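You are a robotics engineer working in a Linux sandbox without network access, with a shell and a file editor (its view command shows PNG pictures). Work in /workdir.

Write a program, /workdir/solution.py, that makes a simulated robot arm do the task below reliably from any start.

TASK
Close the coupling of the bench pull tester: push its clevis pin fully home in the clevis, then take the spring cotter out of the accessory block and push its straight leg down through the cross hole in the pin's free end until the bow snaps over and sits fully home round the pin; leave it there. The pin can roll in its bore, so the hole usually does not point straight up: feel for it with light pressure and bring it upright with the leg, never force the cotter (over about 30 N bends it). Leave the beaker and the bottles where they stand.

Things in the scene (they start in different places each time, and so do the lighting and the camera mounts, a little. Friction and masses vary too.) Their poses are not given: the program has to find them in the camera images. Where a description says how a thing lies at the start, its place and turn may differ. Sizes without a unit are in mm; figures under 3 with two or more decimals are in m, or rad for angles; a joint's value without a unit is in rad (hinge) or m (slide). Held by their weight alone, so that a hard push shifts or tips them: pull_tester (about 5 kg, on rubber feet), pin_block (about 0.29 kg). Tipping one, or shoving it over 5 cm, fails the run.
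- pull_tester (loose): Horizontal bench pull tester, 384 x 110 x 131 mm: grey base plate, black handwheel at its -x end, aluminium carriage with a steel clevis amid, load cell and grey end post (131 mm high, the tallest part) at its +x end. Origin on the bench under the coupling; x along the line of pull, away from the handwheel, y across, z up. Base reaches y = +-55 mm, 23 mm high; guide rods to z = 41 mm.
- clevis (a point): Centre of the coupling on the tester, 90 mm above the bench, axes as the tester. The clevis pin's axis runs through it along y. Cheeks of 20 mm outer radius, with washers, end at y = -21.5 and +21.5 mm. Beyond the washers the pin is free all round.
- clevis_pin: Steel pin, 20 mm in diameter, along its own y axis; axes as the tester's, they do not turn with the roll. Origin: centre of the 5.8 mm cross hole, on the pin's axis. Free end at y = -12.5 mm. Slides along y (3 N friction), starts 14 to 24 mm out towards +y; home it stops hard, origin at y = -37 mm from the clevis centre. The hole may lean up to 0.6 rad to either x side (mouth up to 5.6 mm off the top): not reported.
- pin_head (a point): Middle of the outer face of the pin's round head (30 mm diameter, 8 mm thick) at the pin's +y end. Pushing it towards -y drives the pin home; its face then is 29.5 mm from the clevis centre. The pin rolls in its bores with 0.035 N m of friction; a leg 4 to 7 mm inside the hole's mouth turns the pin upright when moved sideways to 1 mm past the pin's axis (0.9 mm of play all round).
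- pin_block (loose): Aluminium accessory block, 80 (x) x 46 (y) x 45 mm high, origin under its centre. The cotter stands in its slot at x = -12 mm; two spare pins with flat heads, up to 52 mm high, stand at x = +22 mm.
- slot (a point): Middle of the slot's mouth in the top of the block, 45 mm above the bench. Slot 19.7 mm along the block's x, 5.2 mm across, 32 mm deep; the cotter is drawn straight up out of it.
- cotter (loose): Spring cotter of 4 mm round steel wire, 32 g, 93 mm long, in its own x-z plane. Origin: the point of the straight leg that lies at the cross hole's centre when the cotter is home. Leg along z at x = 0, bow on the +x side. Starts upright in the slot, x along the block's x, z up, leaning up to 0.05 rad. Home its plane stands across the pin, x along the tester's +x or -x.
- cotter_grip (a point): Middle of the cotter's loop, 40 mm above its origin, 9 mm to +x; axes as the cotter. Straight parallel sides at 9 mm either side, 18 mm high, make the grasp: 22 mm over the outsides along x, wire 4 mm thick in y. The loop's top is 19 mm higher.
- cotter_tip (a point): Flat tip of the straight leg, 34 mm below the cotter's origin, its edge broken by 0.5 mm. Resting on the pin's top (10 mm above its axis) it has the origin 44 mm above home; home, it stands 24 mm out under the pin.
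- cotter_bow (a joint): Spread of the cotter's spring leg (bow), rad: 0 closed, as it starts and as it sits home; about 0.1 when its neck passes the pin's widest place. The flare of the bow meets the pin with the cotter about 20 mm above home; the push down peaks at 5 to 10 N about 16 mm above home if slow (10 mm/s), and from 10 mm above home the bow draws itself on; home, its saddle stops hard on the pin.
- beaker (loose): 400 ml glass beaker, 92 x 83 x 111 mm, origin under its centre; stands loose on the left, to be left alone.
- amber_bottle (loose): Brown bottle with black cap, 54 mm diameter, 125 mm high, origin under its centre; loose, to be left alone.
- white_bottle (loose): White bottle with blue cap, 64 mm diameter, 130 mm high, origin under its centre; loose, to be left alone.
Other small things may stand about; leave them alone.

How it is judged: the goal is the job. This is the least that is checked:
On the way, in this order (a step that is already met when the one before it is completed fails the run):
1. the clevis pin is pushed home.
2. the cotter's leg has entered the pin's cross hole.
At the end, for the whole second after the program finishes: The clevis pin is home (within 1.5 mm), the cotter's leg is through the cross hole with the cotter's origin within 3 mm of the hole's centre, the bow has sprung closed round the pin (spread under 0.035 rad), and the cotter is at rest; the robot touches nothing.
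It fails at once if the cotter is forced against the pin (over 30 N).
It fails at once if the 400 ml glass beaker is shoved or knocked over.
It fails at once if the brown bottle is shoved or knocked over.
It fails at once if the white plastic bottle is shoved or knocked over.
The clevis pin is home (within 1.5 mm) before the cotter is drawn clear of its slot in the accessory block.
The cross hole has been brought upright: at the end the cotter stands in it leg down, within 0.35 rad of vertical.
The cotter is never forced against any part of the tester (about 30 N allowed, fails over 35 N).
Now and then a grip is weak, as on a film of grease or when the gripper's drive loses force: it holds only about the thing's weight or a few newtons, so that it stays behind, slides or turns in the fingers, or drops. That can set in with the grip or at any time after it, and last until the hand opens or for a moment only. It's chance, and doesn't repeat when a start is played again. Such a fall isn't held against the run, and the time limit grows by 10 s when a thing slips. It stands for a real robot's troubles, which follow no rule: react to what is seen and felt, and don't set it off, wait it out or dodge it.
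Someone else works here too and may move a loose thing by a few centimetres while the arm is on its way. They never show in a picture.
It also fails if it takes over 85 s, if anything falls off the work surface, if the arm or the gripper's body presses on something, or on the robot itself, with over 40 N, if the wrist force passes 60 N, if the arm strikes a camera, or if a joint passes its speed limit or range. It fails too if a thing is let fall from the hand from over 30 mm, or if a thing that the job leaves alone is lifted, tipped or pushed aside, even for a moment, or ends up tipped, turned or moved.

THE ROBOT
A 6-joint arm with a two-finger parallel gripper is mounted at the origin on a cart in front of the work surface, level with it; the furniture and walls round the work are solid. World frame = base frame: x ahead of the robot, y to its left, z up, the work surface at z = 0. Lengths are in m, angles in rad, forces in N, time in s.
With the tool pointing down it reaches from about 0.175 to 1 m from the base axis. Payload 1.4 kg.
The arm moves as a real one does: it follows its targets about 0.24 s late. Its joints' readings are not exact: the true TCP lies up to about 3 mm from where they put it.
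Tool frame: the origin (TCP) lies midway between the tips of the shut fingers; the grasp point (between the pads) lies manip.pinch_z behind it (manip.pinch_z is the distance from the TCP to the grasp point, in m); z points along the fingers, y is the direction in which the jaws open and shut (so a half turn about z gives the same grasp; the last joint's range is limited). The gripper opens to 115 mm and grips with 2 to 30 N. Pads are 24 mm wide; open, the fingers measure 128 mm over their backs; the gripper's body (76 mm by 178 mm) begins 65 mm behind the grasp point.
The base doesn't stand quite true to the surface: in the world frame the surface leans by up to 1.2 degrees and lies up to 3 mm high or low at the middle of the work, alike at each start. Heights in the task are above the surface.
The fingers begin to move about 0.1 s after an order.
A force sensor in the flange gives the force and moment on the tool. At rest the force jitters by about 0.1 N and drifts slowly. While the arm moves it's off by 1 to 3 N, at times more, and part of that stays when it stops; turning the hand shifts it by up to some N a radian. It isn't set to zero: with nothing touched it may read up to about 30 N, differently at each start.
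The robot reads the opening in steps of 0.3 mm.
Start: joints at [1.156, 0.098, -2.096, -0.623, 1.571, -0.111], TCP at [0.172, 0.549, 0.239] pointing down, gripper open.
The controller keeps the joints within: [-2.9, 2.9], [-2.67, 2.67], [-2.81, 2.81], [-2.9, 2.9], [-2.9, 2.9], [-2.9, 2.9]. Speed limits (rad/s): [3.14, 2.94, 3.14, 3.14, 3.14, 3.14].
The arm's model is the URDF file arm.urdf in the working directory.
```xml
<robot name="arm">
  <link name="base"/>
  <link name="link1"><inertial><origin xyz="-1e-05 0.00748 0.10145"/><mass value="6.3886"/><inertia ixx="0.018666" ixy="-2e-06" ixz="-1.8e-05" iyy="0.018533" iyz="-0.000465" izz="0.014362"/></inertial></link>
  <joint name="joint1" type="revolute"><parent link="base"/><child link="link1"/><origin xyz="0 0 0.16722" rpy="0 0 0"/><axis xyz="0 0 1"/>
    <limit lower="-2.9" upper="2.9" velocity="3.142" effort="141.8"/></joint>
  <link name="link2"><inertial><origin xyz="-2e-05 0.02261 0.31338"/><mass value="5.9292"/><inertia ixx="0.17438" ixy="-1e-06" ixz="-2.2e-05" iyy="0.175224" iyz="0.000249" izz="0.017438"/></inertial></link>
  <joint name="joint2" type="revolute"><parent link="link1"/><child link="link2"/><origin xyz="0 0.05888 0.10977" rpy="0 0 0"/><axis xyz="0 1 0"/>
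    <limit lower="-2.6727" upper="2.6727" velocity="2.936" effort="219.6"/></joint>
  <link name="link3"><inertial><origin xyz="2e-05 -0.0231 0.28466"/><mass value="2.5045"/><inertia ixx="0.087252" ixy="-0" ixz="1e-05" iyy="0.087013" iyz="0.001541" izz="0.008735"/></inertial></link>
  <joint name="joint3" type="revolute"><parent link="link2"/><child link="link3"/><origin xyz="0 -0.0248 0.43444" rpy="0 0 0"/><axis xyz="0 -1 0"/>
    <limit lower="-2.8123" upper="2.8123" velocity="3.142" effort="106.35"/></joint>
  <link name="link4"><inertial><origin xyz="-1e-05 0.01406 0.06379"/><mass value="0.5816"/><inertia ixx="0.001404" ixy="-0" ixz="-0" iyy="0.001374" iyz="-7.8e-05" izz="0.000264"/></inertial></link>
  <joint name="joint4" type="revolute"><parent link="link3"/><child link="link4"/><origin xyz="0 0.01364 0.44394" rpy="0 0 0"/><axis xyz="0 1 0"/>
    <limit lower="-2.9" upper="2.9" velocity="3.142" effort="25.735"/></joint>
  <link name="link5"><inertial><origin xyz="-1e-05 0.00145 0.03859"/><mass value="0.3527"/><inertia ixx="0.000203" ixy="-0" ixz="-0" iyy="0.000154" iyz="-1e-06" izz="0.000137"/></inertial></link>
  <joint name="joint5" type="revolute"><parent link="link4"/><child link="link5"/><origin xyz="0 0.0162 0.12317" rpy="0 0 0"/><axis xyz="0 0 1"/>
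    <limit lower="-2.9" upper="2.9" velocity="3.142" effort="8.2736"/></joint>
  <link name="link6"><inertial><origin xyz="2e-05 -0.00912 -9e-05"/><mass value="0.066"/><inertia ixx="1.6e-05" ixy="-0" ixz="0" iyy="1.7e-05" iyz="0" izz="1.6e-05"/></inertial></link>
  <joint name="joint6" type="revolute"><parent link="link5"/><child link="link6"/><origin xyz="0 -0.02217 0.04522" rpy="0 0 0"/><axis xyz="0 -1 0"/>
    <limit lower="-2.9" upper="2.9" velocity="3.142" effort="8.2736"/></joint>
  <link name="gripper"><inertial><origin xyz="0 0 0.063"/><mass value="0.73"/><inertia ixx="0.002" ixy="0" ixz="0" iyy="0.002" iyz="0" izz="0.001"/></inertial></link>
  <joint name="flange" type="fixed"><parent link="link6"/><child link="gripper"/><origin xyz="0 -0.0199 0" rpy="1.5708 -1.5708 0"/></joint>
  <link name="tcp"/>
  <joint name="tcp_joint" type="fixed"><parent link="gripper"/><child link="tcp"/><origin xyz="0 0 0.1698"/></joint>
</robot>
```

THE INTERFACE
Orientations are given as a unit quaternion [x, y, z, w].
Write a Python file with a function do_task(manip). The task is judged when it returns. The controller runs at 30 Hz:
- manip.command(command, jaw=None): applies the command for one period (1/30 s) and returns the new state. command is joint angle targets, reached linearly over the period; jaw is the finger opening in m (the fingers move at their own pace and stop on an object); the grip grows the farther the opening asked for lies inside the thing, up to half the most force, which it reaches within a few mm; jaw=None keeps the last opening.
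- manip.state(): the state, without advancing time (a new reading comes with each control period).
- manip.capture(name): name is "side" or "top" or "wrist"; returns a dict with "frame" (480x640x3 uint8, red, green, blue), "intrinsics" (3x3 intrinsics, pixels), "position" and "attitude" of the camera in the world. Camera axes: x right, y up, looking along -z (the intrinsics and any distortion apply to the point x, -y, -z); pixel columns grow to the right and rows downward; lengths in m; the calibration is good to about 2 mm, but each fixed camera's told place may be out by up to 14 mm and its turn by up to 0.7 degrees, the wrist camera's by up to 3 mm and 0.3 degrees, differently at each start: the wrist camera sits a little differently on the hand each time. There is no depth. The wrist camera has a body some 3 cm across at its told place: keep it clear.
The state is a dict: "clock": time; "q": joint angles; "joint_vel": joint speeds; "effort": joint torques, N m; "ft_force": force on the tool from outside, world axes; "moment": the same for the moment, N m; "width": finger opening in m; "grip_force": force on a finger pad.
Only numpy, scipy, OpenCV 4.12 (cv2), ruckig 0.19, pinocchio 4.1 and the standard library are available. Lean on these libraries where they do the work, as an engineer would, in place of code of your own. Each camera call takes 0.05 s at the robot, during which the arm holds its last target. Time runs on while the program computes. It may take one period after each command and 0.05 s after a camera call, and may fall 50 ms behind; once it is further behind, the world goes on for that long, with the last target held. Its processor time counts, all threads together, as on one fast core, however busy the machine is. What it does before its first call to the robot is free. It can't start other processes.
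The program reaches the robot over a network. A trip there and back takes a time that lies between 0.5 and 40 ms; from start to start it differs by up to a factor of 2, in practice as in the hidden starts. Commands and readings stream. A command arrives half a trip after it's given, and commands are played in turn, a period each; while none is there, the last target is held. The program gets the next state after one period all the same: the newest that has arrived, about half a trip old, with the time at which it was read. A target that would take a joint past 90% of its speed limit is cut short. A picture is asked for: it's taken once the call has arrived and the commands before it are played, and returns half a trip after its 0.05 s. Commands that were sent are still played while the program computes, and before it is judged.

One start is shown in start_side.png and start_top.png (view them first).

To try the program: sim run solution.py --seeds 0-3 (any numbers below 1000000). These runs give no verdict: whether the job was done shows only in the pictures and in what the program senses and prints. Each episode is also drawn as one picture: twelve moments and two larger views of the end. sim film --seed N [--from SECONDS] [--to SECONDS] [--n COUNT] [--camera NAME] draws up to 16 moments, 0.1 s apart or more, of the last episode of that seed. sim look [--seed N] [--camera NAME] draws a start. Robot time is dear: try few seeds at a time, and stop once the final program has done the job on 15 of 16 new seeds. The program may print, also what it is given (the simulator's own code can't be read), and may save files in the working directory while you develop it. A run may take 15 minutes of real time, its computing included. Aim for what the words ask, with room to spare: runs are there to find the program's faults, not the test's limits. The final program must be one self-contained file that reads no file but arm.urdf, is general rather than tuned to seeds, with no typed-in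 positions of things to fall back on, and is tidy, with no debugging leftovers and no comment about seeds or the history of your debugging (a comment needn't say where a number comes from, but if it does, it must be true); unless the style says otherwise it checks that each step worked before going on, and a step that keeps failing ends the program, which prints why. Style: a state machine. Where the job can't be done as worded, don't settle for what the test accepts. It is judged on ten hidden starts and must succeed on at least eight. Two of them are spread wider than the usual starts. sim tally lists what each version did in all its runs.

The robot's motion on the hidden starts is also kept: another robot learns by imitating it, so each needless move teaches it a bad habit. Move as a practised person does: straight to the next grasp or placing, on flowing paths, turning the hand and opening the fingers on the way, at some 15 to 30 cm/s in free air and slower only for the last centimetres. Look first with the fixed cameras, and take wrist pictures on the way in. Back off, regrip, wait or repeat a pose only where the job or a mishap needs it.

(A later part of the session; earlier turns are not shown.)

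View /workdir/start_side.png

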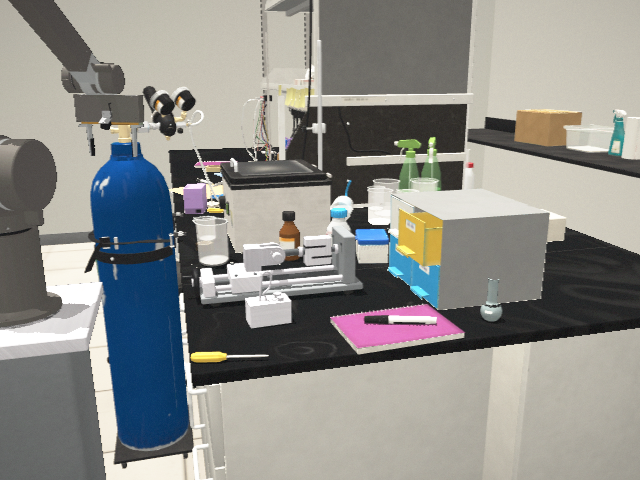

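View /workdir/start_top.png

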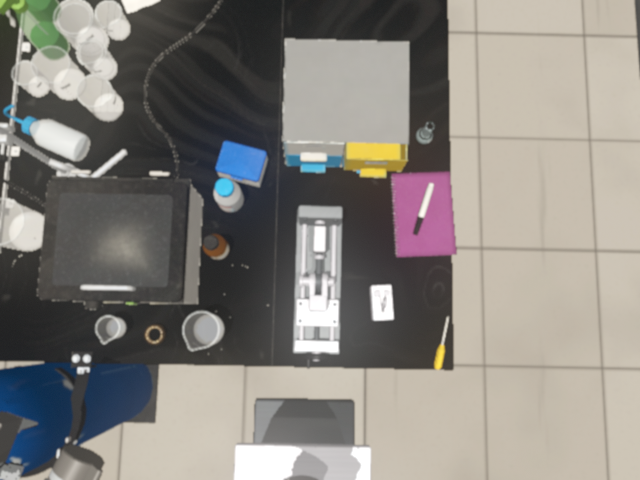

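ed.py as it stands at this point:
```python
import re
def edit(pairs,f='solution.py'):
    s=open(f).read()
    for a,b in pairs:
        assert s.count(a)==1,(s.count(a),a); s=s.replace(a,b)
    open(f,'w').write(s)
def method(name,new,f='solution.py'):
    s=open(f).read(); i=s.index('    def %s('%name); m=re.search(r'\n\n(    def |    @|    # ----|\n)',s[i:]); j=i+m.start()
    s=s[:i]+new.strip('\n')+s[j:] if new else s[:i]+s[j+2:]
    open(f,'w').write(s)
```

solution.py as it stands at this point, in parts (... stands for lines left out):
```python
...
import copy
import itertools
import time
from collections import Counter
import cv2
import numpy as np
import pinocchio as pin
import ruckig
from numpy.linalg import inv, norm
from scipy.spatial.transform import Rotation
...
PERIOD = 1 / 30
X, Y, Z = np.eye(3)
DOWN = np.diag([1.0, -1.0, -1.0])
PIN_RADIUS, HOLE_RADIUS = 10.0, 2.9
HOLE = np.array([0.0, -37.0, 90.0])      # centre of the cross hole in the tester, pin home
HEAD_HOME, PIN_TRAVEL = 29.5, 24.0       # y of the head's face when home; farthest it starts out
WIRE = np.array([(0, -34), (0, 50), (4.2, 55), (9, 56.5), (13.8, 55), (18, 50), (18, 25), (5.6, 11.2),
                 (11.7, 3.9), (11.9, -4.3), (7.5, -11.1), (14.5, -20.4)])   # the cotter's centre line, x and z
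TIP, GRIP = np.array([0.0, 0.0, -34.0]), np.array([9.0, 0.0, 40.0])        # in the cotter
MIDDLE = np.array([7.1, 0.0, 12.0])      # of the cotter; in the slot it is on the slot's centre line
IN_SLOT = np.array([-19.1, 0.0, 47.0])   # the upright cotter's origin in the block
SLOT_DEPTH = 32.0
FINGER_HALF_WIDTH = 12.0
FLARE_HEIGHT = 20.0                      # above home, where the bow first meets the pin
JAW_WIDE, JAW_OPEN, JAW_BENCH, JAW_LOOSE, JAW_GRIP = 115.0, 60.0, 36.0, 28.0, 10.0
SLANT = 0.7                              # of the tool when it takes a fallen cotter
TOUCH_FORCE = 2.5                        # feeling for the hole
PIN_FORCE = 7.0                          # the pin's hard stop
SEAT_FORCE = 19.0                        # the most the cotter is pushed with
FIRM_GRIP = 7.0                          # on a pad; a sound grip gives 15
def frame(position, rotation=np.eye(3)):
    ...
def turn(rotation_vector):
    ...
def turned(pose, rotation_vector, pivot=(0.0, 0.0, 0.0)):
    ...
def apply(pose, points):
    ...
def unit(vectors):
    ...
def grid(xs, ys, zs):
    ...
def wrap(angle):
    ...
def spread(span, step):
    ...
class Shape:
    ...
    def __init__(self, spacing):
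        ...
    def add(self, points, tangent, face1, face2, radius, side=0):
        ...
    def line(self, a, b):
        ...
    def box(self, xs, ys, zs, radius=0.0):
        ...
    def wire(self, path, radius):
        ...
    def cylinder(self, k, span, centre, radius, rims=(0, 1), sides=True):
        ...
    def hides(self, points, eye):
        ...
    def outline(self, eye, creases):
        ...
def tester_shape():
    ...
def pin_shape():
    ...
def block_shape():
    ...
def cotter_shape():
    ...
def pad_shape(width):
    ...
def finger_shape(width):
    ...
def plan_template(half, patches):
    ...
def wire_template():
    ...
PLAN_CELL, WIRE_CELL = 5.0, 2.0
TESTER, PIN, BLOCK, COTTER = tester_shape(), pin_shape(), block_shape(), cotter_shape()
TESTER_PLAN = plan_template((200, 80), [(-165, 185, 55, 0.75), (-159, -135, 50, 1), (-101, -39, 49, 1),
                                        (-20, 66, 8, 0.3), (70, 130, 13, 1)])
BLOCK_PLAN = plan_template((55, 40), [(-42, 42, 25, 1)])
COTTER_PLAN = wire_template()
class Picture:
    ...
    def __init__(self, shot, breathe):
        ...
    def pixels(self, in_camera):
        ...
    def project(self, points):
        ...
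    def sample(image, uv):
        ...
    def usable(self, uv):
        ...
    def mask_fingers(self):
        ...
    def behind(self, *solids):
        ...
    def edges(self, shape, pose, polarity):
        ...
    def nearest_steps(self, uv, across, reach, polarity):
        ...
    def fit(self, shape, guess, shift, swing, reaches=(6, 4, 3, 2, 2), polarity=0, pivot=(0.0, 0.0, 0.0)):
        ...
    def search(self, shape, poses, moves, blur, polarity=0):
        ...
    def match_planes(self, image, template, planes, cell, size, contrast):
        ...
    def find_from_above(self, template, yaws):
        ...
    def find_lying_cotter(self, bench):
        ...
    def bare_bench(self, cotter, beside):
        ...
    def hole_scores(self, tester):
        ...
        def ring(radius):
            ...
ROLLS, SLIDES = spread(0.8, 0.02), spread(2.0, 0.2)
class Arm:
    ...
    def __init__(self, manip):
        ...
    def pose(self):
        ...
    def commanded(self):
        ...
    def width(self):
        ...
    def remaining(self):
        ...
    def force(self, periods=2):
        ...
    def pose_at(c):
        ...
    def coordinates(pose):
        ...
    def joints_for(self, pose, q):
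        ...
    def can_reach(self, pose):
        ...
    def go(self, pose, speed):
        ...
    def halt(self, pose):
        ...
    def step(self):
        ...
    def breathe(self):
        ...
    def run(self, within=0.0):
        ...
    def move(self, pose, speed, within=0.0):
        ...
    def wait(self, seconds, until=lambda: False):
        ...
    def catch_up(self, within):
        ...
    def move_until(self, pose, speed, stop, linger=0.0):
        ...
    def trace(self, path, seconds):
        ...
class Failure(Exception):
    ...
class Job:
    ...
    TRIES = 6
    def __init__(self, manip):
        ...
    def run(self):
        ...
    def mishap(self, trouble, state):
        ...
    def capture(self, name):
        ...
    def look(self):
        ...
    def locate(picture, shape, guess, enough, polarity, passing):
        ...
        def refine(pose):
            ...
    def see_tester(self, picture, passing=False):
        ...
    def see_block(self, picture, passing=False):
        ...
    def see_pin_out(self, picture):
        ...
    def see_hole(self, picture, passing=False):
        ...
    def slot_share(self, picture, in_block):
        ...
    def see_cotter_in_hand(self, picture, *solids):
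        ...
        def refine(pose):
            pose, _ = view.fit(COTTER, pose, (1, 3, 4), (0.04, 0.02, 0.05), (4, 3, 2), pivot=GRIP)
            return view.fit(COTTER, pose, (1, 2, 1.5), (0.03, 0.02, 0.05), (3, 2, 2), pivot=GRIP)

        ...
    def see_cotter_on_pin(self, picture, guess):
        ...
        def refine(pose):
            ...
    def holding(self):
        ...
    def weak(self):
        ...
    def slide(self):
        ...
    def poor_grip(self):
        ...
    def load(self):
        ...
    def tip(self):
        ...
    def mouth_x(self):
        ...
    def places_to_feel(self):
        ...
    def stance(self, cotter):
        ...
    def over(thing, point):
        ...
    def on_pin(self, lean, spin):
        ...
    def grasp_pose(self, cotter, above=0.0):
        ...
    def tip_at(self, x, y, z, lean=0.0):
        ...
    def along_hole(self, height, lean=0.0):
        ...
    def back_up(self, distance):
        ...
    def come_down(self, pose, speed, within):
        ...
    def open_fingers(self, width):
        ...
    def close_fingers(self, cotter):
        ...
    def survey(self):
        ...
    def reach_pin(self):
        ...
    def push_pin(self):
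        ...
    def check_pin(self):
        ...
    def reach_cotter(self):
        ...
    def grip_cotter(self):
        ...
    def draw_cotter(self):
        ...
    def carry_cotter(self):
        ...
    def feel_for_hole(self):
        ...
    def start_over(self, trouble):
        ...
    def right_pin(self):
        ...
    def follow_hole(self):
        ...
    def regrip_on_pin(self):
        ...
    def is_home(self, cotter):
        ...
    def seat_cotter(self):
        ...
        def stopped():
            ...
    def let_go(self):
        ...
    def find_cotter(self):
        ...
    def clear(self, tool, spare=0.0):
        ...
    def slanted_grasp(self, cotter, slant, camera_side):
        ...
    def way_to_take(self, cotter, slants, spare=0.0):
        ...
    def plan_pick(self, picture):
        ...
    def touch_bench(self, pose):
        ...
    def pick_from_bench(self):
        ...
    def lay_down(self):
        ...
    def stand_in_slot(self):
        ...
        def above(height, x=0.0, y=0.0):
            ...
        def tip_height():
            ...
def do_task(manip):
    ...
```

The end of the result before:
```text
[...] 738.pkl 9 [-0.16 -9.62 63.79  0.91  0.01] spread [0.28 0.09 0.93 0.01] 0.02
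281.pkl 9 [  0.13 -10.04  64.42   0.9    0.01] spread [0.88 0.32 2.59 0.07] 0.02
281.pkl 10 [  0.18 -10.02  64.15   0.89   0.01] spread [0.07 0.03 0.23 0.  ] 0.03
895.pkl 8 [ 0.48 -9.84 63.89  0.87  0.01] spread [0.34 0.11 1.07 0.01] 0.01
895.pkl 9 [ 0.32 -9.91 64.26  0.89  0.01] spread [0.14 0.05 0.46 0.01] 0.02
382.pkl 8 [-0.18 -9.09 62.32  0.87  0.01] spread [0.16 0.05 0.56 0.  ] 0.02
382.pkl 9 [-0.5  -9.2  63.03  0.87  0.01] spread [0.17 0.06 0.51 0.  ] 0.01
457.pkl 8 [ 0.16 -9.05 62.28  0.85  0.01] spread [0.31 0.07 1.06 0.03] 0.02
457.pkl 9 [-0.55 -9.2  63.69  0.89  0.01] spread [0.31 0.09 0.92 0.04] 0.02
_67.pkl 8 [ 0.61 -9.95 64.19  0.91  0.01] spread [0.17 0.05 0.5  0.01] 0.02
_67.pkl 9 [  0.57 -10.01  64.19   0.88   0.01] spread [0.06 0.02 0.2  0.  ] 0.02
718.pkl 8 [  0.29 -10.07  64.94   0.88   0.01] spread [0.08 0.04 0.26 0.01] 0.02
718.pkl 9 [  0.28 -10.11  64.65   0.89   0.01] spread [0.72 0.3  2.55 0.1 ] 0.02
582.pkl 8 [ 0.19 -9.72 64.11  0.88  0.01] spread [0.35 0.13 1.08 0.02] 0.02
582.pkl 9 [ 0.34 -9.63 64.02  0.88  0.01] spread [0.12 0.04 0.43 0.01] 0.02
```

```bash
cd /workdir; python - <<'E'
from ed import *
edit([("""            pose, _ = view.fit(COTTER, pose, (1, 3, 4), (0.04, 0.02, 0.05), (4, 3, 2), pivot=GRIP)
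""","""            for _ in range(2):
                pose = view.fit(COTTER, pose, (1, 3, 4), (0.04, 0.02, 0.05), (4, 3, 2), pivot=GRIP)[0]
""")])
E
cp solution.py v2_dbg.py; sed -i '/DBG(/d' solution.py; sed -n '1,50p' solution.py; sed -n '/^class Failure/,$p' solution.py | head -330; awk 'length>120{print FILENAME":"FNR}' solution.py
```

```bash
cd /workdir; sed -n '/^class Failure/,$p' solution.py | tail -n +331; wc -l solution.py
```

```text
"""Close the pull tester's coupling: push the clevis pin home and fit the spring cotter.

Things are found by matching edge models to the camera pictures. The job itself is the
state machine in class Job. Lengths are in mm, angles in rad, forces in N.
"""
import copy
import itertools
import time
from collections import Counter

import cv2
import numpy as np
import pinocchio as pin
import ruckig
from numpy.linalg import inv, norm
from scipy.spatial.transform import Rotation

cv2.setNumThreads(1)

PERIOD = 1 / 30
X, Y, Z = np.eye(3)
DOWN = np.diag([1.0, -1.0, -1.0])

PIN_RADIUS, HOLE_RADIUS = 10.0, 2.9
HOLE = np.array([0.0, -37.0, 90.0])      # centre of the cross hole in the tester, pin home
HEAD_HOME, PIN_TRAVEL = 29.5, 24.0       # y of the head's face when home; farthest it starts out
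WIRE = np.array([(0, -34), (0, 50), (4.2, 55), (9, 56.5), (13.8, 55), (18, 50), (18, 25), (5.6, 11.2),
                 (11.7, 3.9), (11.9, -4.3), (7.5, -11.1), (14.5, -20.4)])   # the cotter's centre line, x and z
TIP, GRIP = np.array([0.0, 0.0, -34.0]), np.array([9.0, 0.0, 40.0])        # in the cotter
MIDDLE = np.array([7.1, 0.0, 12.0])      # of the cotter; in the slot it is on the slot's centre line
IN_SLOT = np.array([-19.1, 0.0, 47.0])   # the upright cotter's origin in the block
SLOT_DEPTH = 32.0
FINGER_HALF_WIDTH = 12.0
FLARE_HEIGHT = 20.0                      # above home, where the bow first meets the pin
JAW_WIDE, JAW_OPEN, JAW_BENCH, JAW_LOOSE, JAW_GRIP = 115.0, 60.0, 36.0, 28.0, 10.0
SLANT = 0.7                              # of the tool when it takes a fallen cotter

TOUCH_FORCE = 2.5                        # feeling for the hole
PIN_FORCE = 7.0                          # the pin's hard stop
SEAT_FORCE = 19.0                        # the most the cotter is pushed with
FIRM_GRIP = 7.0                          # on a pad; a sound grip gives 15


# ---------------------------------------------------------------- geometry

def frame(position, rotation=np.eye(3)):
    pose = np.eye(4)
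    pose[:3, :3], pose[:3, 3] = rotation, position
    return pose

class Failure(Exception):
    pass


class Job:
    """The state machine. Each state is a method that returns the next state."""

    TRIES = 6

    def __init__(self, manip):
        self.manip, self.arm = manip, Arm(manip)
        self.pinch = 1000 * manip.pinch_z
        self.told_mount = self.mount = None      # the wrist camera in the tool
        self.tester = self.block = None          # poses in the world
        self.in_block = frame(IN_SLOT)           # the cotter, upright in the slot
        self.held = None                         # the cotter in the tool
        self.loose = None                        # the cotter in the world, when let go or fallen
        self.pick = self.lay = None              # how to take a fallen cotter; where to lay it first
        self.evidence = np.zeros(len(ROLLS))     # for each roll of the hole
        self.hole_y = 0.0
        self.zero = self.arm.force()
        self.trouble = None

    def run(self):
        state, visits = self.survey, Counter()
        while state:
            visits[state] += 1
            if visits[state] > self.TRIES:
                raise Failure(f"{state.__name__} keeps failing: {self.trouble}")
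            print(f"{self.arm.state['clock']:5.1f} s  {state.__name__}")
            state = state()

    def mishap(self, trouble, state):
        print(f"         {trouble}")
        self.trouble = trouble
        return state

    # ---- seeing

    def capture(self, name):
        shot = self.manip.capture(name)
        self.arm.stamp = time.process_time()
        return Picture(shot, self.arm.breathe)

    def look(self):
        """A wrist picture, with the camera's pose corrected and the fingers masked."""
        picture = self.capture("wrist")
        picture.tool, picture.width = picture.pose @ inv(self.told_mount), 1000 * self.manip.state()["width"]
        picture.pose = picture.tool @ self.mount
        picture.mask_fingers()
        return picture

    @staticmethod
    def locate(picture, shape, guess, enough, polarity, passing):
        """Fit a thing that stands on the bench, searching wider if it is not where it was.

        A picture taken in passing is blurred, so less is asked of it.
        """
        def refine(pose):
            return picture.fit(shape, pose, 4, 0.015, polarity=polarity, pivot=(0, 0, 60))

        best, enough = refine(guess), enough * (0.8 if passing else 1)
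        for span, swing in ((55, 0.05),) if passing else ((45, 0.05), (80, 0.4)):
            if best[1] >= enough:
                break
            poses = [turned(guess, angle * Z) for angle in spread(swing, 0.05)]
            found = picture.search(shape, poses, grid(spread(span, 2.5), spread(span, 2.5), 0), 2.0, polarity)
            best = max(best, refine(found), key=lambda result: result[1])
        return best[0] if best[1] >= 0.85 * enough else None

    def see_tester(self, picture, passing=False):
        pose = self.locate(picture, TESTER, self.tester, 0.58, 0, passing)
        if pose is not None:
            self.tester = pose
        return pose is not None

    def see_block(self, picture, passing=False):
        pose = self.locate(picture, BLOCK, self.block, 0.78, 1, passing)
        if pose is not None:
            self.block = pose
        return pose is not None

    def see_pin_out(self, picture):
        """How far the pin stands out from home."""
        moves = grid(0, np.arange(-2, PIN_TRAVEL + 2, 0.25), 0)
        found = picture.behind((TESTER, self.tester)).search(PIN, [self.tester], moves, 1.0)
        return (inv(self.tester) @ found)[1, 3]

    def see_hole(self, picture, passing=False):
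        """Gather evidence on the hole's roll, and from a sharp picture on its place along the pin."""
        scores = np.maximum(picture.hole_scores(self.tester), 0)
        if not passing:
            scores *= np.exp(-(SLIDES / 2.5) ** 2)
        self.evidence += (0.6 if passing else 1) * scores.max(1) ** 2
        best = scores[self.evidence.argmax()]
        if not passing:
            self.hole_y = 0.5 * SLIDES[best.argmax()] if best.max() > 0.6 else 0.0

    def slot_share(self, picture, in_block):
        """How well the picture shows the cotter standing in the block that way, leaning to its bow."""
        view, upright = picture.behind((BLOCK, self.block)), self.block @ in_block
        poses = [turned(upright, lean * Y, TIP) for lean in np.arange(-0.04, 0.17, 0.02)]
        found = view.search(COTTER, poses, grid(spread(1.5, 0.75), spread(1.5, 0.75), 0), 1.0)
        return view.fit(COTTER, found, (1, 1, 0.3), 0.02, (3, 2, 2))[1]

    def see_cotter_in_hand(self, picture, *solids):
        """Measure how the cotter sits between the fingers, if it shows there."""
        view, expected = picture.behind(*solids), picture.tool @ self.held

        def refine(pose):
            for _ in range(2):
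                pose = view.fit(COTTER, pose, (1, 3, 4), (0.04, 0.02, 0.05), (4, 3, 2), pivot=GRIP)[0]
            return view.fit(COTTER, pose, (1, 2, 1.5), (0.03, 0.02, 0.05), (3, 2, 2), pivot=GRIP)

        pose, share = refine(expected)
        for enough, swings, across, along in ((0.8, spread(0.08, 0.02), 3, 7), (0.62, spread(0.15, 0.03), 4, 22),
                                              (0.5, spread(0.7, 0.04), 10, 30)):
            if share >= enough or not self.holding():
                break
            poses = [turned(expected, angle * X, GRIP) for angle in swings]
            found = view.search(COTTER, poses, grid(0, spread(across, 1), spread(along, 1)), 1.3)
            pose, share = max((pose, share), refine(found), key=lambda result: result[1])
        if share >= 0.5:
            self.held = inv(picture.tool) @ pose

    def see_cotter_on_pin(self, picture, guess):
        """The pose of the cotter with its leg in the cross hole, or None."""
        view = picture.behind((TESTER, self.tester), (PIN, self.tester))

        def refine(pose):
            return view.fit(COTTER, pose, (0.5, 0.4, 3), (0.03, 0.05, 0.1), (4, 3, 2, 2))

        lean, height = self.stance(guess)
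        spin = 0.0 if guess[:3, 0] @ self.tester[:3, 0] > 0 else np.pi
        pose, share = refine(self.on_pin(lean, spin) @ frame(height * Z))
        for leans, spins in ((lean + spread(0.27, 0.03), spread(0.15, 0.15)), (spread(0.7, 0.05), spread(1.2, 0.3))):
            if share >= 0.62:
                break
            poses = [self.on_pin(a, spin + b) @ frame(10 * Z) for a in leans for b in spins]
            found = view.search(COTTER, poses, grid(spread(1, 1), 0, np.arange(-11, 26)), 1.3)
            pose, share = max((pose, share), refine(found), key=lambda result: result[1])
        return pose if share >= 0.52 else None

    # ---- feeling and reckoning

    def holding(self):
        return 16 < self.arm.width < 27

    def weak(self):
        return self.arm.state["grip_force"] < FIRM_GRIP

    def slide(self):
        """How far the cotter has slid out of the fingers from a proper grip."""
        return apply(self.held, GRIP)[2] + self.pinch

    def poor_grip(self):
        return self.weak() or self.slide() > 9 or abs(self.held[0, 2]) > 0.15

    def load(self):
        """The force on the tool since the last zeroing, in the tester's axes."""
        return self.tester[:3, :3].T @ (self.arm.force() - self.zero)

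    def tip(self):
        """The held cotter's tip from the hole's centre, in the tester's axes."""
        return apply(inv(self.tester) @ self.arm.pose @ self.held, TIP) - HOLE

    def mouth_x(self):
        """The best estimate of how far the hole's mouth lies off the pin's top."""
        return PIN_RADIUS * np.sin(ROLLS[self.evidence.argmax()]) if self.evidence.max() > 0.05 else 0.0

    def places_to_feel(self):
        """Where the mouth may be, the likeliest first, then all round the pin's top."""
        first = self.mouth_x()
        others = [x for x in first + spread(12, 1.8) if abs(x) < 6.3 and abs(x - first) > 1]
        others.sort(key=lambda x: abs(x - first) / 30 - np.interp(x, PIN_RADIUS * np.sin(ROLLS), self.evidence))
        beside = [(first, self.hole_y + 1.3), (first, self.hole_y - 1.3)]
        across = [(x, self.hole_y) for x in others]
        return [(first, self.hole_y)] + (beside + across if self.evidence.max() > 1 else across + beside)

    def stance(self, cotter):
        """The lean about the pin's axis and the height above home of a cotter in the hole."""
        local = inv(self.tester @ frame(HOLE)) @ cotter
        return np.arctan2(local[0, 2], local[2, 2]), local[:3, 3] @ local[:3, 2]

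    # ---- poses

    @staticmethod
    def over(thing, point):
        """The tool at a point of a thing, jaws along its x, the camera on its +y side."""
        return thing @ frame(point, turn(np.pi / 2 * Z) @ DOWN)

    def on_pin(self, lean, spin):
        return self.tester @ frame(HOLE, turn(lean * Y) @ turn(spin * Z))

    def grasp_pose(self, cotter, above=0.0):
        pose = self.over(cotter, GRIP + (above - self.pinch) * Z)
        return pose if pose[:3, 0] @ self.tester[:3, 1] > 0 else turned(pose, np.pi * Z)

    def tip_at(self, x, y, z, lean=0.0):
        """The tool's pose that stands the held cotter across the pin with its tip at x, y, z."""
        cotter = self.on_pin(lean, 0.0 if self.held[1, 0] > 0 else np.pi) @ frame(-TIP)
        return frame(self.tester[:3, :3] @ (x, y, z)) @ cotter @ inv(self.held)

    def along_hole(self, height, lean=0.0):
        """The tool's pose that holds the cotter in the hole at a height above home."""
        depth = height + TIP[2]
        return self.tip_at(depth * np.sin(lean), self.hole_y, depth * np.cos(lean), lean)

    # ---- small actions

    def back_up(self, distance):
        self.arm.halt(self.arm.pose)
        self.arm.move(self.arm.commanded @ frame(-distance * Z), 150, within=10)

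    def come_down(self, pose, speed, within):
        """Lower the empty fingers to a pose; back up and return False if they meet something."""
        self.zero = self.arm.force(4)
        self.arm.move_until(pose, speed, lambda: self.load()[2] > 8 or self.arm.remaining < within)
        if self.load()[2] > 8:
            self.back_up(50)
            return False
        return True

    def open_fingers(self, width):
        self.arm.jaw = width
        self.arm.wait(0.8, lambda: self.arm.width > 0.6 * width + 9)

    def close_fingers(self, cotter):
        """Grip the cotter, which stands at the pose given. True if the grip is sound."""
        arm = self.arm
        arm.jaw = JAW_GRIP
        arm.wait(0.9, lambda: (self.holding() and not self.weak()) or arm.width < 15)
        arm.wait(0.07)
        self.held = inv(arm.pose) @ cotter
        self.held[1, 3] -= apply(self.held, GRIP)[1]     # the jaws centre the loop
        return self.holding() and not self.weak()

    # ---- states: the pin

    def survey(self):
        """Find the tester and the block from above, and the wrist camera's place from the pads."""
        arm, top = self.arm, self.capture("top")
        if self.mount is None:
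            wrist, tool = self.capture("wrist"), arm.pose
            self.told_mount = inv(tool) @ wrist.pose
            seen, share = wrist.fit(pad_shape(arm.width), tool, 3, 0.004, (14, 9, 5, 3, 2), polarity=-1)
            if share < 0.6:
                return self.mishap("the finger pads do not show in the wrist picture", self.survey)
            self.mount = inv(seen) @ wrist.pose
        self.tester, score = top.find_from_above(TESTER_PLAN, spread(1.0, 0.05))
        if score < 0.55:
            return self.mishap("the tester does not show in the top picture", self.survey)
        arm.go(self.over(self.tester, (0, 60, 220)), 300)
        self.block, score = top.find_from_above(BLOCK_PLAN, spread(1.5, 0.1))
        if score < 0.6:
            return self.mishap("the block does not show in the top picture", self.survey)
        return self.reach_pin

    def reach_pin(self):
        """Bring the shut fingers down beside the pin's head."""
        arm, beside = self.arm, HEAD_HOME + PIN_TRAVEL + FINGER_HALF_WIDTH + 5
        arm.jaw = 0.0
        if arm.commanded[2, 3] > 200:
            arm.move(self.over(self.tester, (0, 60, 220)), 300, within=70)
        arm.move(self.over(self.tester, (0, beside, 150)), 220, within=45)
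        if not self.see_tester(self.look(), passing=True):
            arm.catch_up(3)
            if not self.see_tester(self.look()):
                return self.mishap("the tester does not show in the wrist picture", self.reach_pin)
        arm.move(self.over(self.tester, (0, beside, 135)), 180, within=30)
        for _ in range(self.TRIES):
            arm.move(self.over(self.tester, (0, beside, 114)), 110, within=14)
            before = self.tester
            if self.see_tester(self.look()) and norm(self.tester[:3, 3] - before[:3, 3]) < 8:
                break
        if not self.come_down(self.over(self.tester, (0, beside, 84)), 100, within=4):
            return self.mishap("the fingers came down on something", self.reach_pin)
        return self.push_pin

    def push_pin(self):
        """Slide the pin in with the side of the fingers until it stops hard."""
        arm, home = self.arm, HEAD_HOME + FINGER_HALF_WIDTH
        self.zero = arm.force(4)
        stopped = arm.move_until(self.over(self.tester, (0, home + 0.5, 84)), 35, lambda: self.load()[1] > 12)
        if not stopped:
            limit = np.clip(self.load()[1] + 4, PIN_FORCE, 12)
            stopped = arm.move_until(self.over(self.tester, (0, home - 6, 84)), 7,
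                                     lambda: self.load()[1] > limit, linger=0.3)
        reached = apply(inv(self.tester), arm.pose[:3, 3])[1]
        arm.halt(arm.pose)
        arm.move(self.over(self.tester, (0, reached + 9, 94)), 100, within=7)
        arm.move(self.over(self.tester, (0, reached + 5, 150)), 200, within=25)
        if not stopped or abs(reached - home) > 3:
            return self.mishap("the pin did not stop where it is home", self.reach_pin)
        return self.check_pin

    def check_pin(self):
        """On the way across the tester, see that the pin is home and how its hole leans."""
        arm = self.arm
        arm.jaw = JAW_OPEN
        arm.move(self.over(self.tester, (0, -70, 155)), 180, within=35)
        picture = self.look()
        arm.go(self.grasp_pose(self.block @ self.in_block, 75), 220)
        if self.see_tester(picture, passing=True):
            if self.see_pin_out(picture) > 2:
                return self.mishap("the pin is not home", self.reach_pin)
            self.see_hole(picture, passing=True)
        return self.reach_cotter

    # ---- states: taking the cotter

    def reach_cotter(self):
        """Bring the open fingers over the cotter's loop and see at which end of the block it stands."""
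        arm = self.arm
        arm.jaw = JAW_OPEN
        arm.move(self.grasp_pose(self.block @ self.in_block, 75), 220, within=32)
        self.see_block(self.look(), passing=True)
        arm.move(self.grasp_pose(self.block @ self.in_block, 35), 100, within=13)
        for _ in range(self.TRIES):
            before, picture = self.block, self.look()
            if not self.see_block(picture):
                return self.mishap("the block does not show in the wrist picture", self.reach_cotter)
            if norm(self.block[:3, 3] - before[:3, 3]) < 10:
                break
            arm.move(self.grasp_pose(self.block @ self.in_block, 35), 150)
        share, other_end = self.slot_share(picture, self.in_block), frame(0, turn(np.pi * Z)) @ self.in_block
        if share < 0.6 and self.slot_share(picture, other_end) > share + 0.15:
            self.in_block = other_end
            arm.move(self.grasp_pose(self.block @ self.in_block, 35), 100, within=3)
        return self.grip_cotter
```

```text

    def grip_cotter(self):
        cotter = self.block @ self.in_block
        if not self.come_down(self.grasp_pose(cotter), 80, within=1):
            return self.mishap("the fingers came down on something", self.reach_cotter)
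        self.arm.catch_up(8)
        if self.close_fingers(cotter):
            return self.draw_cotter
        if self.holding():
            self.open_fingers(JAW_LOOSE)
            return self.mishap("the grip is weak", self.grip_cotter)
        self.open_fingers(JAW_OPEN)
        self.back_up(60)
        return self.mishap("the fingers missed the cotter", self.find_cotter)

    def draw_cotter(self):
        """Draw the cotter straight up, seeing that it comes along while its leg is still in the slot."""
        arm, start = self.arm, self.arm.commanded
        clear = start @ frame(-(SLOT_DEPTH + 45) * Z)
        arm.move_until(clear, 70, lambda: self.weak() or arm.remaining < 50)
        if not self.weak():
            self.see_cotter_in_hand(self.look(), (BLOCK, self.block))
        if self.holding() and not self.weak() and self.slide() < 4:
            arm.move(clear, 150, within=30)
            return self.carry_cotter
        self.zero = arm.force()
        arm.halt(arm.pose)
        if arm.move_until(start, 30, lambda: self.load()[2] > 3):
            arm.halt(arm.pose)
        self.open_fingers(JAW_LOOSE if self.holding() else JAW_OPEN)
        return self.mishap("the cotter slips in the fingers", self.grip_cotter)

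    def carry_cotter(self):
        """Carry the cotter to just above the hole's mouth, measuring both on the way in."""
        arm = self.arm
        arm.move_until(self.tip_at(self.mouth_x(), -8, 42), 220, lambda: arm.remaining < 28 or not self.holding())
        for passing, height, speed, within in ((True, 16, 110, 6.5), (False, 12, 20, 4)):
            picture, before = self.look(), self.tester
            self.see_cotter_in_hand(picture)
            if not self.holding():
                return self.mishap("the cotter fell", self.find_cotter)
            if self.see_tester(picture, passing):
                self.see_hole(picture, passing)
            elif not passing:
                return self.mishap("the tester does not show in the wrist picture", self.carry_cotter)
            if norm(self.tester[:3, 3] - before[:3, 3]) > 8:
                return self.mishap("the tester was moved", self.carry_cotter)
            arm.move(self.tip_at(self.mouth_x(), self.hole_y, height), speed, within=0.5)
            arm.catch_up(within)
        return self.feel_for_hole

    # ---- states: fitting the cotter

    def feel_for_hole(self):
        """Lower the tip lightly; where it meets the pin instead of the hole, try the next place."""
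        arm = self.arm
        for attempt, (x, y) in enumerate(self.places_to_feel()):
            if attempt:
                arm.move(self.tip_at(x, y, 12), 30)
                arm.catch_up(0.8)
            self.zero = arm.force(3)
            arm.move_until(self.tip_at(x, y, 3.5), 10,
                           lambda: self.load()[2] > TOUCH_FORCE or self.tip()[2] < 5.8, linger=0.4)
            if not self.holding():
                return self.mishap("the cotter fell", self.find_cotter)
            if self.tip()[2] < np.sqrt(PIN_RADIUS ** 2 - max(abs(x) - 1.75, 0) ** 2) - 2:
                return self.right_pin
            arm.halt(arm.pose)
            arm.move(self.tip_at(x, y, 12), 30, within=0.5)
        return self.start_over("the tip did not find the hole")

    def start_over(self, trouble):
        self.back_up(25)
        self.evidence *= 0.1
        return self.mishap(trouble, self.carry_cotter)

    def right_pin(self):
        """Roll the hole upright by moving the leg sideways to just past the pin's axis."""
        arm, (x, y, _) = self.arm, self.tip()
        side = np.sign(x)
        if abs(x) > 0.9 and not self.poor_grip():
            arm.move_until(self.tip_at(-2.5 * side, self.hole_y, 3.5), 10,
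                           lambda: side * self.tip()[0] < -0.1 or self.weak() or norm(self.load()) > 12, linger=0.4)
        if self.poor_grip():
            return self.mishap("the grip is too poor to roll the pin", self.follow_hole)
        blocked = arm.move_until(self.along_hole(FLARE_HEIGHT - 2), 20,
                                 lambda: self.load()[2] > 8 or arm.remaining < 2) and self.load()[2] > 8
        if blocked and self.tip()[2] > -5:
            return self.start_over("the leg did not go down the hole")
        return self.seat_cotter

    def follow_hole(self):
        """With a poor grip, lean the leg as the hole leans and let it run in without force."""
        arm, (x, y, z) = self.arm, self.tip()
        lean = np.sign(x) * np.arcsin(min(abs(x) + 0.5, abs(self.mouth_x()), 5.0) / PIN_RADIUS)
        inside = np.array([6 * np.sin(lean), y, 6 * np.cos(lean)])
        arm.trace(lambda s: self.tip_at(*((1 - s) * np.array([x, y, z]) + s * inside), s * lean), 0.1 + 2 * abs(lean))
        self.zero = arm.force()
        arm.move_until(self.along_hole(FLARE_HEIGHT + 1, lean), 25, lambda: norm(self.load()) > 8, linger=0.2)
        arm.halt(arm.pose)
        self.loose = self.see_cotter_on_pin(self.look(), arm.pose @ self.held)
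        return self.start_over("the leg did not go down the hole") if self.loose is None else self.regrip_on_pin

    def regrip_on_pin(self):
        """Loosen the fingers round the cotter, which stands in the hole, and take it afresh."""
        arm = self.arm
        self.open_fingers(max(arm.jaw, JAW_LOOSE))
        arm.wait(0.15)
        cotter = self.see_cotter_on_pin(self.look(), self.loose)
        if cotter is None:
            return self.mishap("the cotter is not on the pin", self.find_cotter)
        self.loose = cotter
        if self.is_home(cotter):
            return self.let_go
        if norm(self.grasp_pose(cotter)[:3, 3] - arm.pose[:3, 3]) > 35:
            arm.move(self.grasp_pose(cotter, 35), 120, within=5)
        arm.go(self.grasp_pose(cotter), 60)
        arm.catch_up(1.5)
        if not self.close_fingers(cotter):
            return self.mishap("the grip is weak", self.regrip_on_pin)
        lean, height = self.stance(cotter)
        self.zero = arm.force()
        arm.move(self.along_hole(height, lean), 20)
        if abs(lean) > 0.05:
            bow_side = np.sign(cotter[:3, 0] @ self.tester[:3, 0])
            past = -0.07 * bow_side if lean * bow_side > 0 else 0.0     # let go, it leans to its bow
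            arm.trace(lambda s: self.along_hole(height, (1 - s) * lean + s * past), 2 * abs(lean - past))
        self.zero = arm.force()
        return self.seat_cotter

    def is_home(self, cotter):
        """Whether the bow is over the pin; let go, it either rests on its flare or draws itself home."""
        lean, height = self.stance(cotter)
        return height < (4 if self.holding() else 8) and abs(lean) < 0.33

    def seat_cotter(self):
        """Push the bow over the pin until the saddle stops on it."""
        arm = self.arm

        def stopped():
            force, near_home = self.load(), self.tip()[2] - TIP[2] < 3
            return force[2] > (4 if near_home else SEAT_FORCE) or norm(force) > SEAT_FORCE + 3 or self.weak()

        arm.move_until(self.along_hole(-6), 12, lambda: stopped() or arm.remaining < 4)
        arm.move_until(self.along_hole(-6), 7, stopped, linger=0.2)
        arm.halt(arm.pose)
        felt_home = self.load()[2] > 3 and not self.weak() and abs(self.tip()[2] - TIP[2]) < 3
        self.loose = self.see_cotter_on_pin(self.look(), arm.pose @ self.held)
        if self.loose is None:
            if not felt_home:
                return self.start_over("the leg is not in the hole")
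            self.loose = arm.pose @ self.held
        return self.let_go if self.is_home(self.loose) else self.mishap("the cotter is not home", self.regrip_on_pin)

    def let_go(self):
        """Open, withdraw upwards and see that the cotter stays home."""
        arm = self.arm
        self.open_fingers(45.0)
        height = apply(inv(self.loose), arm.commanded[:3, 3])[2]
        arm.move(arm.commanded @ frame(-max(0, 80 - height) * Z), 150)
        picture = self.look()
        self.see_tester(picture)
        seen = self.see_cotter_on_pin(picture, self.loose)
        if seen is not None and self.is_home(seen):
            return None
        return self.mishap("the cotter did not stay home", self.regrip_on_pin)

    # ---- states: a fallen cotter

    def find_cotter(self):
        """Look for the cotter on the pin, on the bench and in the slot."""
        arm = self.arm
        hole, block = apply(self.tester, HOLE), apply(inv(self.tester), self.block[:3, 3])
        x, y, _ = apply(inv(self.tester), arm.pose[:3, 3])
        arm.jaw = JAW_WIDE
        if norm((arm.pose[:3, 3] - hole)[:2]) < 45:
            arm.move(self.over(self.tester, HOLE + 100 * Z), 150)
            arm.catch_up(3)
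            self.loose = self.see_cotter_on_pin(self.look(), self.on_pin(0, 0) @ frame(FLARE_HEIGHT * Z))
            if self.loose is not None:
                arm.jaw = JAW_OPEN
                return self.regrip_on_pin
        for x, y in ((x, min(y, -90)), (block[0], block[1]), (x, 120)):
            arm.move(self.over(self.tester, (x, y - 50, 190)), 220)
            arm.catch_up(3)
            picture = self.look()
            self.loose = picture.find_lying_cotter(self.tester @ frame((x, y, 0)))
            if self.loose is not None:
                self.see_block(picture, passing=True)
                self.plan_pick(picture)
                return self.pick_from_bench
            if self.see_block(picture, passing=True) and self.slot_share(picture, self.in_block) > 0.55:
                return self.reach_cotter
        raise Failure("the cotter fell, and it is not on the pin, in the slot or flat on the bench")

    def clear(self, tool, spare=0.0):
        """Whether the fingers, the gripper's body and the camera keep off the tester and the block."""
        half = JAW_BENCH / 2 + 9
        points = np.vstack([grid((-14, 0, 14), (-half, 0, half), (0, -15, -30)),
                            grid((-14, 0, 14), spread(half + 16, 10), (-45, -60)),
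                            grid(spread(42, 14), spread(93, 15.5), (-72, -100, -130)),
                            self.mount[:3, 3] + grid((-22, 22), (-22, 22), (-22, 22))])
        for shape, pose in ((TESTER, self.tester), (PIN, self.tester), (BLOCK, self.block)):
            local = apply(inv(pose) @ tool, points)
            local[:, 1] -= np.clip(local[:, 1], -spare, spare)
            if shape.hides(local, local + 1e3 * Z).any():
                return False
        return True

    def slanted_grasp(self, cotter, slant, camera_side):
        """A grasp of the lying cotter's loop with a corner of the pads, the tool slanting towards the tip."""
        leg = -cotter[:3, 2]
        up = cotter[:3, 1] * np.sign(cotter[2, 1])
        along, across = np.sin(slant) * leg - np.cos(slant) * up, np.cos(slant) * leg + np.sin(slant) * up
        corner = apply(cotter, GRIP - (10 if slant else 3) * Z) - 2 * up
        axes = np.column_stack([camera_side * across, np.cross(along, camera_side * across), along])
        return frame(corner + np.sign(slant) * FINGER_HALF_WIDTH * across, axes)

    def way_to_take(self, cotter, slants, spare=0.0):
        """The first (slant, camera side) that gives a free and reachable grasp of the lying cotter, or None."""
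        for way in itertools.product(slants, (1, -1)):
            self.arm.breathe()
            grasp = self.slanted_grasp(cotter, *way)
            if self.clear(grasp, spare) and self.arm.can_reach(grasp):
                return way
        return None

    def plan_pick(self, picture):
        """Choose the grasp of the lying cotter and, with no room to slant towards its tip, a better place for it."""
        self.pick, self.lay = self.way_to_take(self.loose, (SLANT,)), None
        if self.pick is not None:
            return
        self.pick = self.way_to_take(self.loose, (0.0, -0.4, -SLANT))
        if self.pick is None:
            raise Failure("the fallen cotter lies where the gripper cannot get at it")
        middle = apply(self.loose, MIDDLE)
        outward = self.tester[:3, 1] * np.sign(apply(inv(self.tester), middle)[1])
        for angle, shift in itertools.product(sorted(spread(np.pi, np.pi / 4), key=abs), (0, 30, 60, 90)):
            rotation = turn(angle * self.tester[:3, 2])
            place = frame(middle + shift * outward - rotation @ middle, rotation) @ self.loose
            carried = self.slanted_grasp(place, *self.pick)
            if (self.way_to_take(place, (SLANT,), spare=12) and picture.bare_bench(place, self.loose)
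                    and self.clear(carried) and self.arm.can_reach(carried)):
                self.lay = place
                return
        raise Failure("there is no free place to lay the fallen cotter")

    def touch_bench(self, pose):
        """Lower the tool from above to about a pose in which it touches the bench."""
        arm = self.arm
        arm.move(frame(3 * Z) @ pose, 120)
        arm.catch_up(1.5)
        self.zero = arm.force(3)
        arm.move_until(frame(-7 * Z) @ pose, 5, lambda: self.load()[2] > TOUCH_FORCE, linger=0.3)
        arm.halt(arm.pose)

    def pick_from_bench(self):
        """Take the lying cotter by its loop."""
        arm, grasp = self.arm, self.slanted_grasp(self.loose, *self.pick)
        arm.jaw = JAW_BENCH
        if norm(arm.pose[:3, 3] - grasp[:3, 3]) > 70:
            arm.move(frame(150 * Z) @ grasp, 220)
        arm.move(frame(30 * Z) @ grasp, 180)
        arm.catch_up(2)
        seen, share = self.look().behind().fit(COTTER, self.loose, (3, 1.5, 3), (0.02, 0.05, 0.02),
                                               (12, 8, 5, 3, 2), polarity=1, pivot=MIDDLE)
        if share < 0.5:
            arm.move(frame(150 * Z) @ grasp, 200, within=20)
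            return self.mishap("the cotter does not lie where it was seen", self.find_cotter)
        self.loose, grasp = seen, self.slanted_grasp(seen, *self.pick)
        self.touch_bench(grasp)
        arm.halt(frame(-0.7 * Z) @ arm.commanded)        # stay on the bench while the fingers shut
        self.close_fingers(arm.pose @ inv(grasp) @ seen)
        if arm.move_until(frame(150 * Z) @ grasp, 150, lambda: self.weak() or arm.remaining < 20) and self.weak():
            arm.halt(arm.pose)
            arm.move(frame(5 * Z) @ grasp if self.holding() else arm.pose, 80)
            self.open_fingers(JAW_BENCH)
            return self.mishap("the fingers did not lift the cotter", self.pick_from_bench)
        return self.stand_in_slot if self.lay is None else self.lay_down

    def lay_down(self):
        """Lay the cotter where there is room to take it at a slant."""
        arm, place = self.arm, self.lay @ inv(self.held)
        arm.move(frame(150 * Z) @ place, 200)
        if not self.holding():
            return self.mishap("the cotter fell", self.find_cotter)
        self.touch_bench(place)
        self.open_fingers(JAW_BENCH)
        arm.move(frame(150 * Z) @ place, 220, within=40)
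        self.loose, self.pick, self.lay = self.lay, self.way_to_take(self.lay, (SLANT,)), None
        return self.find_cotter if self.pick is None else self.pick_from_bench

    def stand_in_slot(self):
        """Stand the cotter in the slot again, with the hand on the side away from the tester."""
        arm = self.arm
        ways = [self.in_block, turned(self.in_block, np.pi * Z, MIDDLE)]
        self.in_block = max(ways, key=lambda way: (self.block @ way @ inv(self.held))[:3, 2] @ self.tester[:3, 1])

        def above(height, x=0.0, y=0.0):
            return self.block @ self.in_block @ frame((x, y, SLOT_DEPTH + height)) @ inv(self.held)

        def tip_height():
            return apply(inv(self.block @ self.in_block) @ arm.pose @ self.held, TIP)[2] - TIP[2] - SLOT_DEPTH

        arm.move(above(80), 200, within=15)
        arm.move(above(15), 120)
        arm.catch_up(1.5)
        picture = self.look()
        self.see_cotter_in_hand(picture)
        if not self.holding():
            return self.mishap("the cotter fell", self.find_cotter)
        seen, share = picture.fit(BLOCK, self.block, 3, 0.008, (10, 7, 4, 3, 2), pivot=(0, 0, 45))
        if share > 0.5:
            self.block = seen
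        for x, y in ((0, 0), (0, 1.6), (0, -1.6), (-1.3, 0), (1.3, 0), (0, 3.2), (0, -3.2)):
            arm.move(above(3, x, y), 40)
            arm.catch_up(1)
            self.zero = arm.force(3)
            arm.move_until(above(-25, x, y), 15, lambda: self.load()[2] > TOUCH_FORCE, linger=0.2)
            arm.halt(arm.pose)
            if tip_height() < -18 or not self.holding():
                break
        else:
            return self.mishap("the leg did not find the slot", self.stand_in_slot)
        self.open_fingers(JAW_OPEN)
        arm.move(frame(70 * Z) @ arm.commanded @ frame(-30 * Z), 150, within=20)
        arm.move(self.grasp_pose(self.block @ self.in_block, 100), 200)
        return self.reach_cotter


def do_task(manip):
    try:
        Job(manip).run()
        print("The coupling is closed.")
    except Failure as failure:
        print(f"Stopped: {failure}.")
1251 solution.py
```

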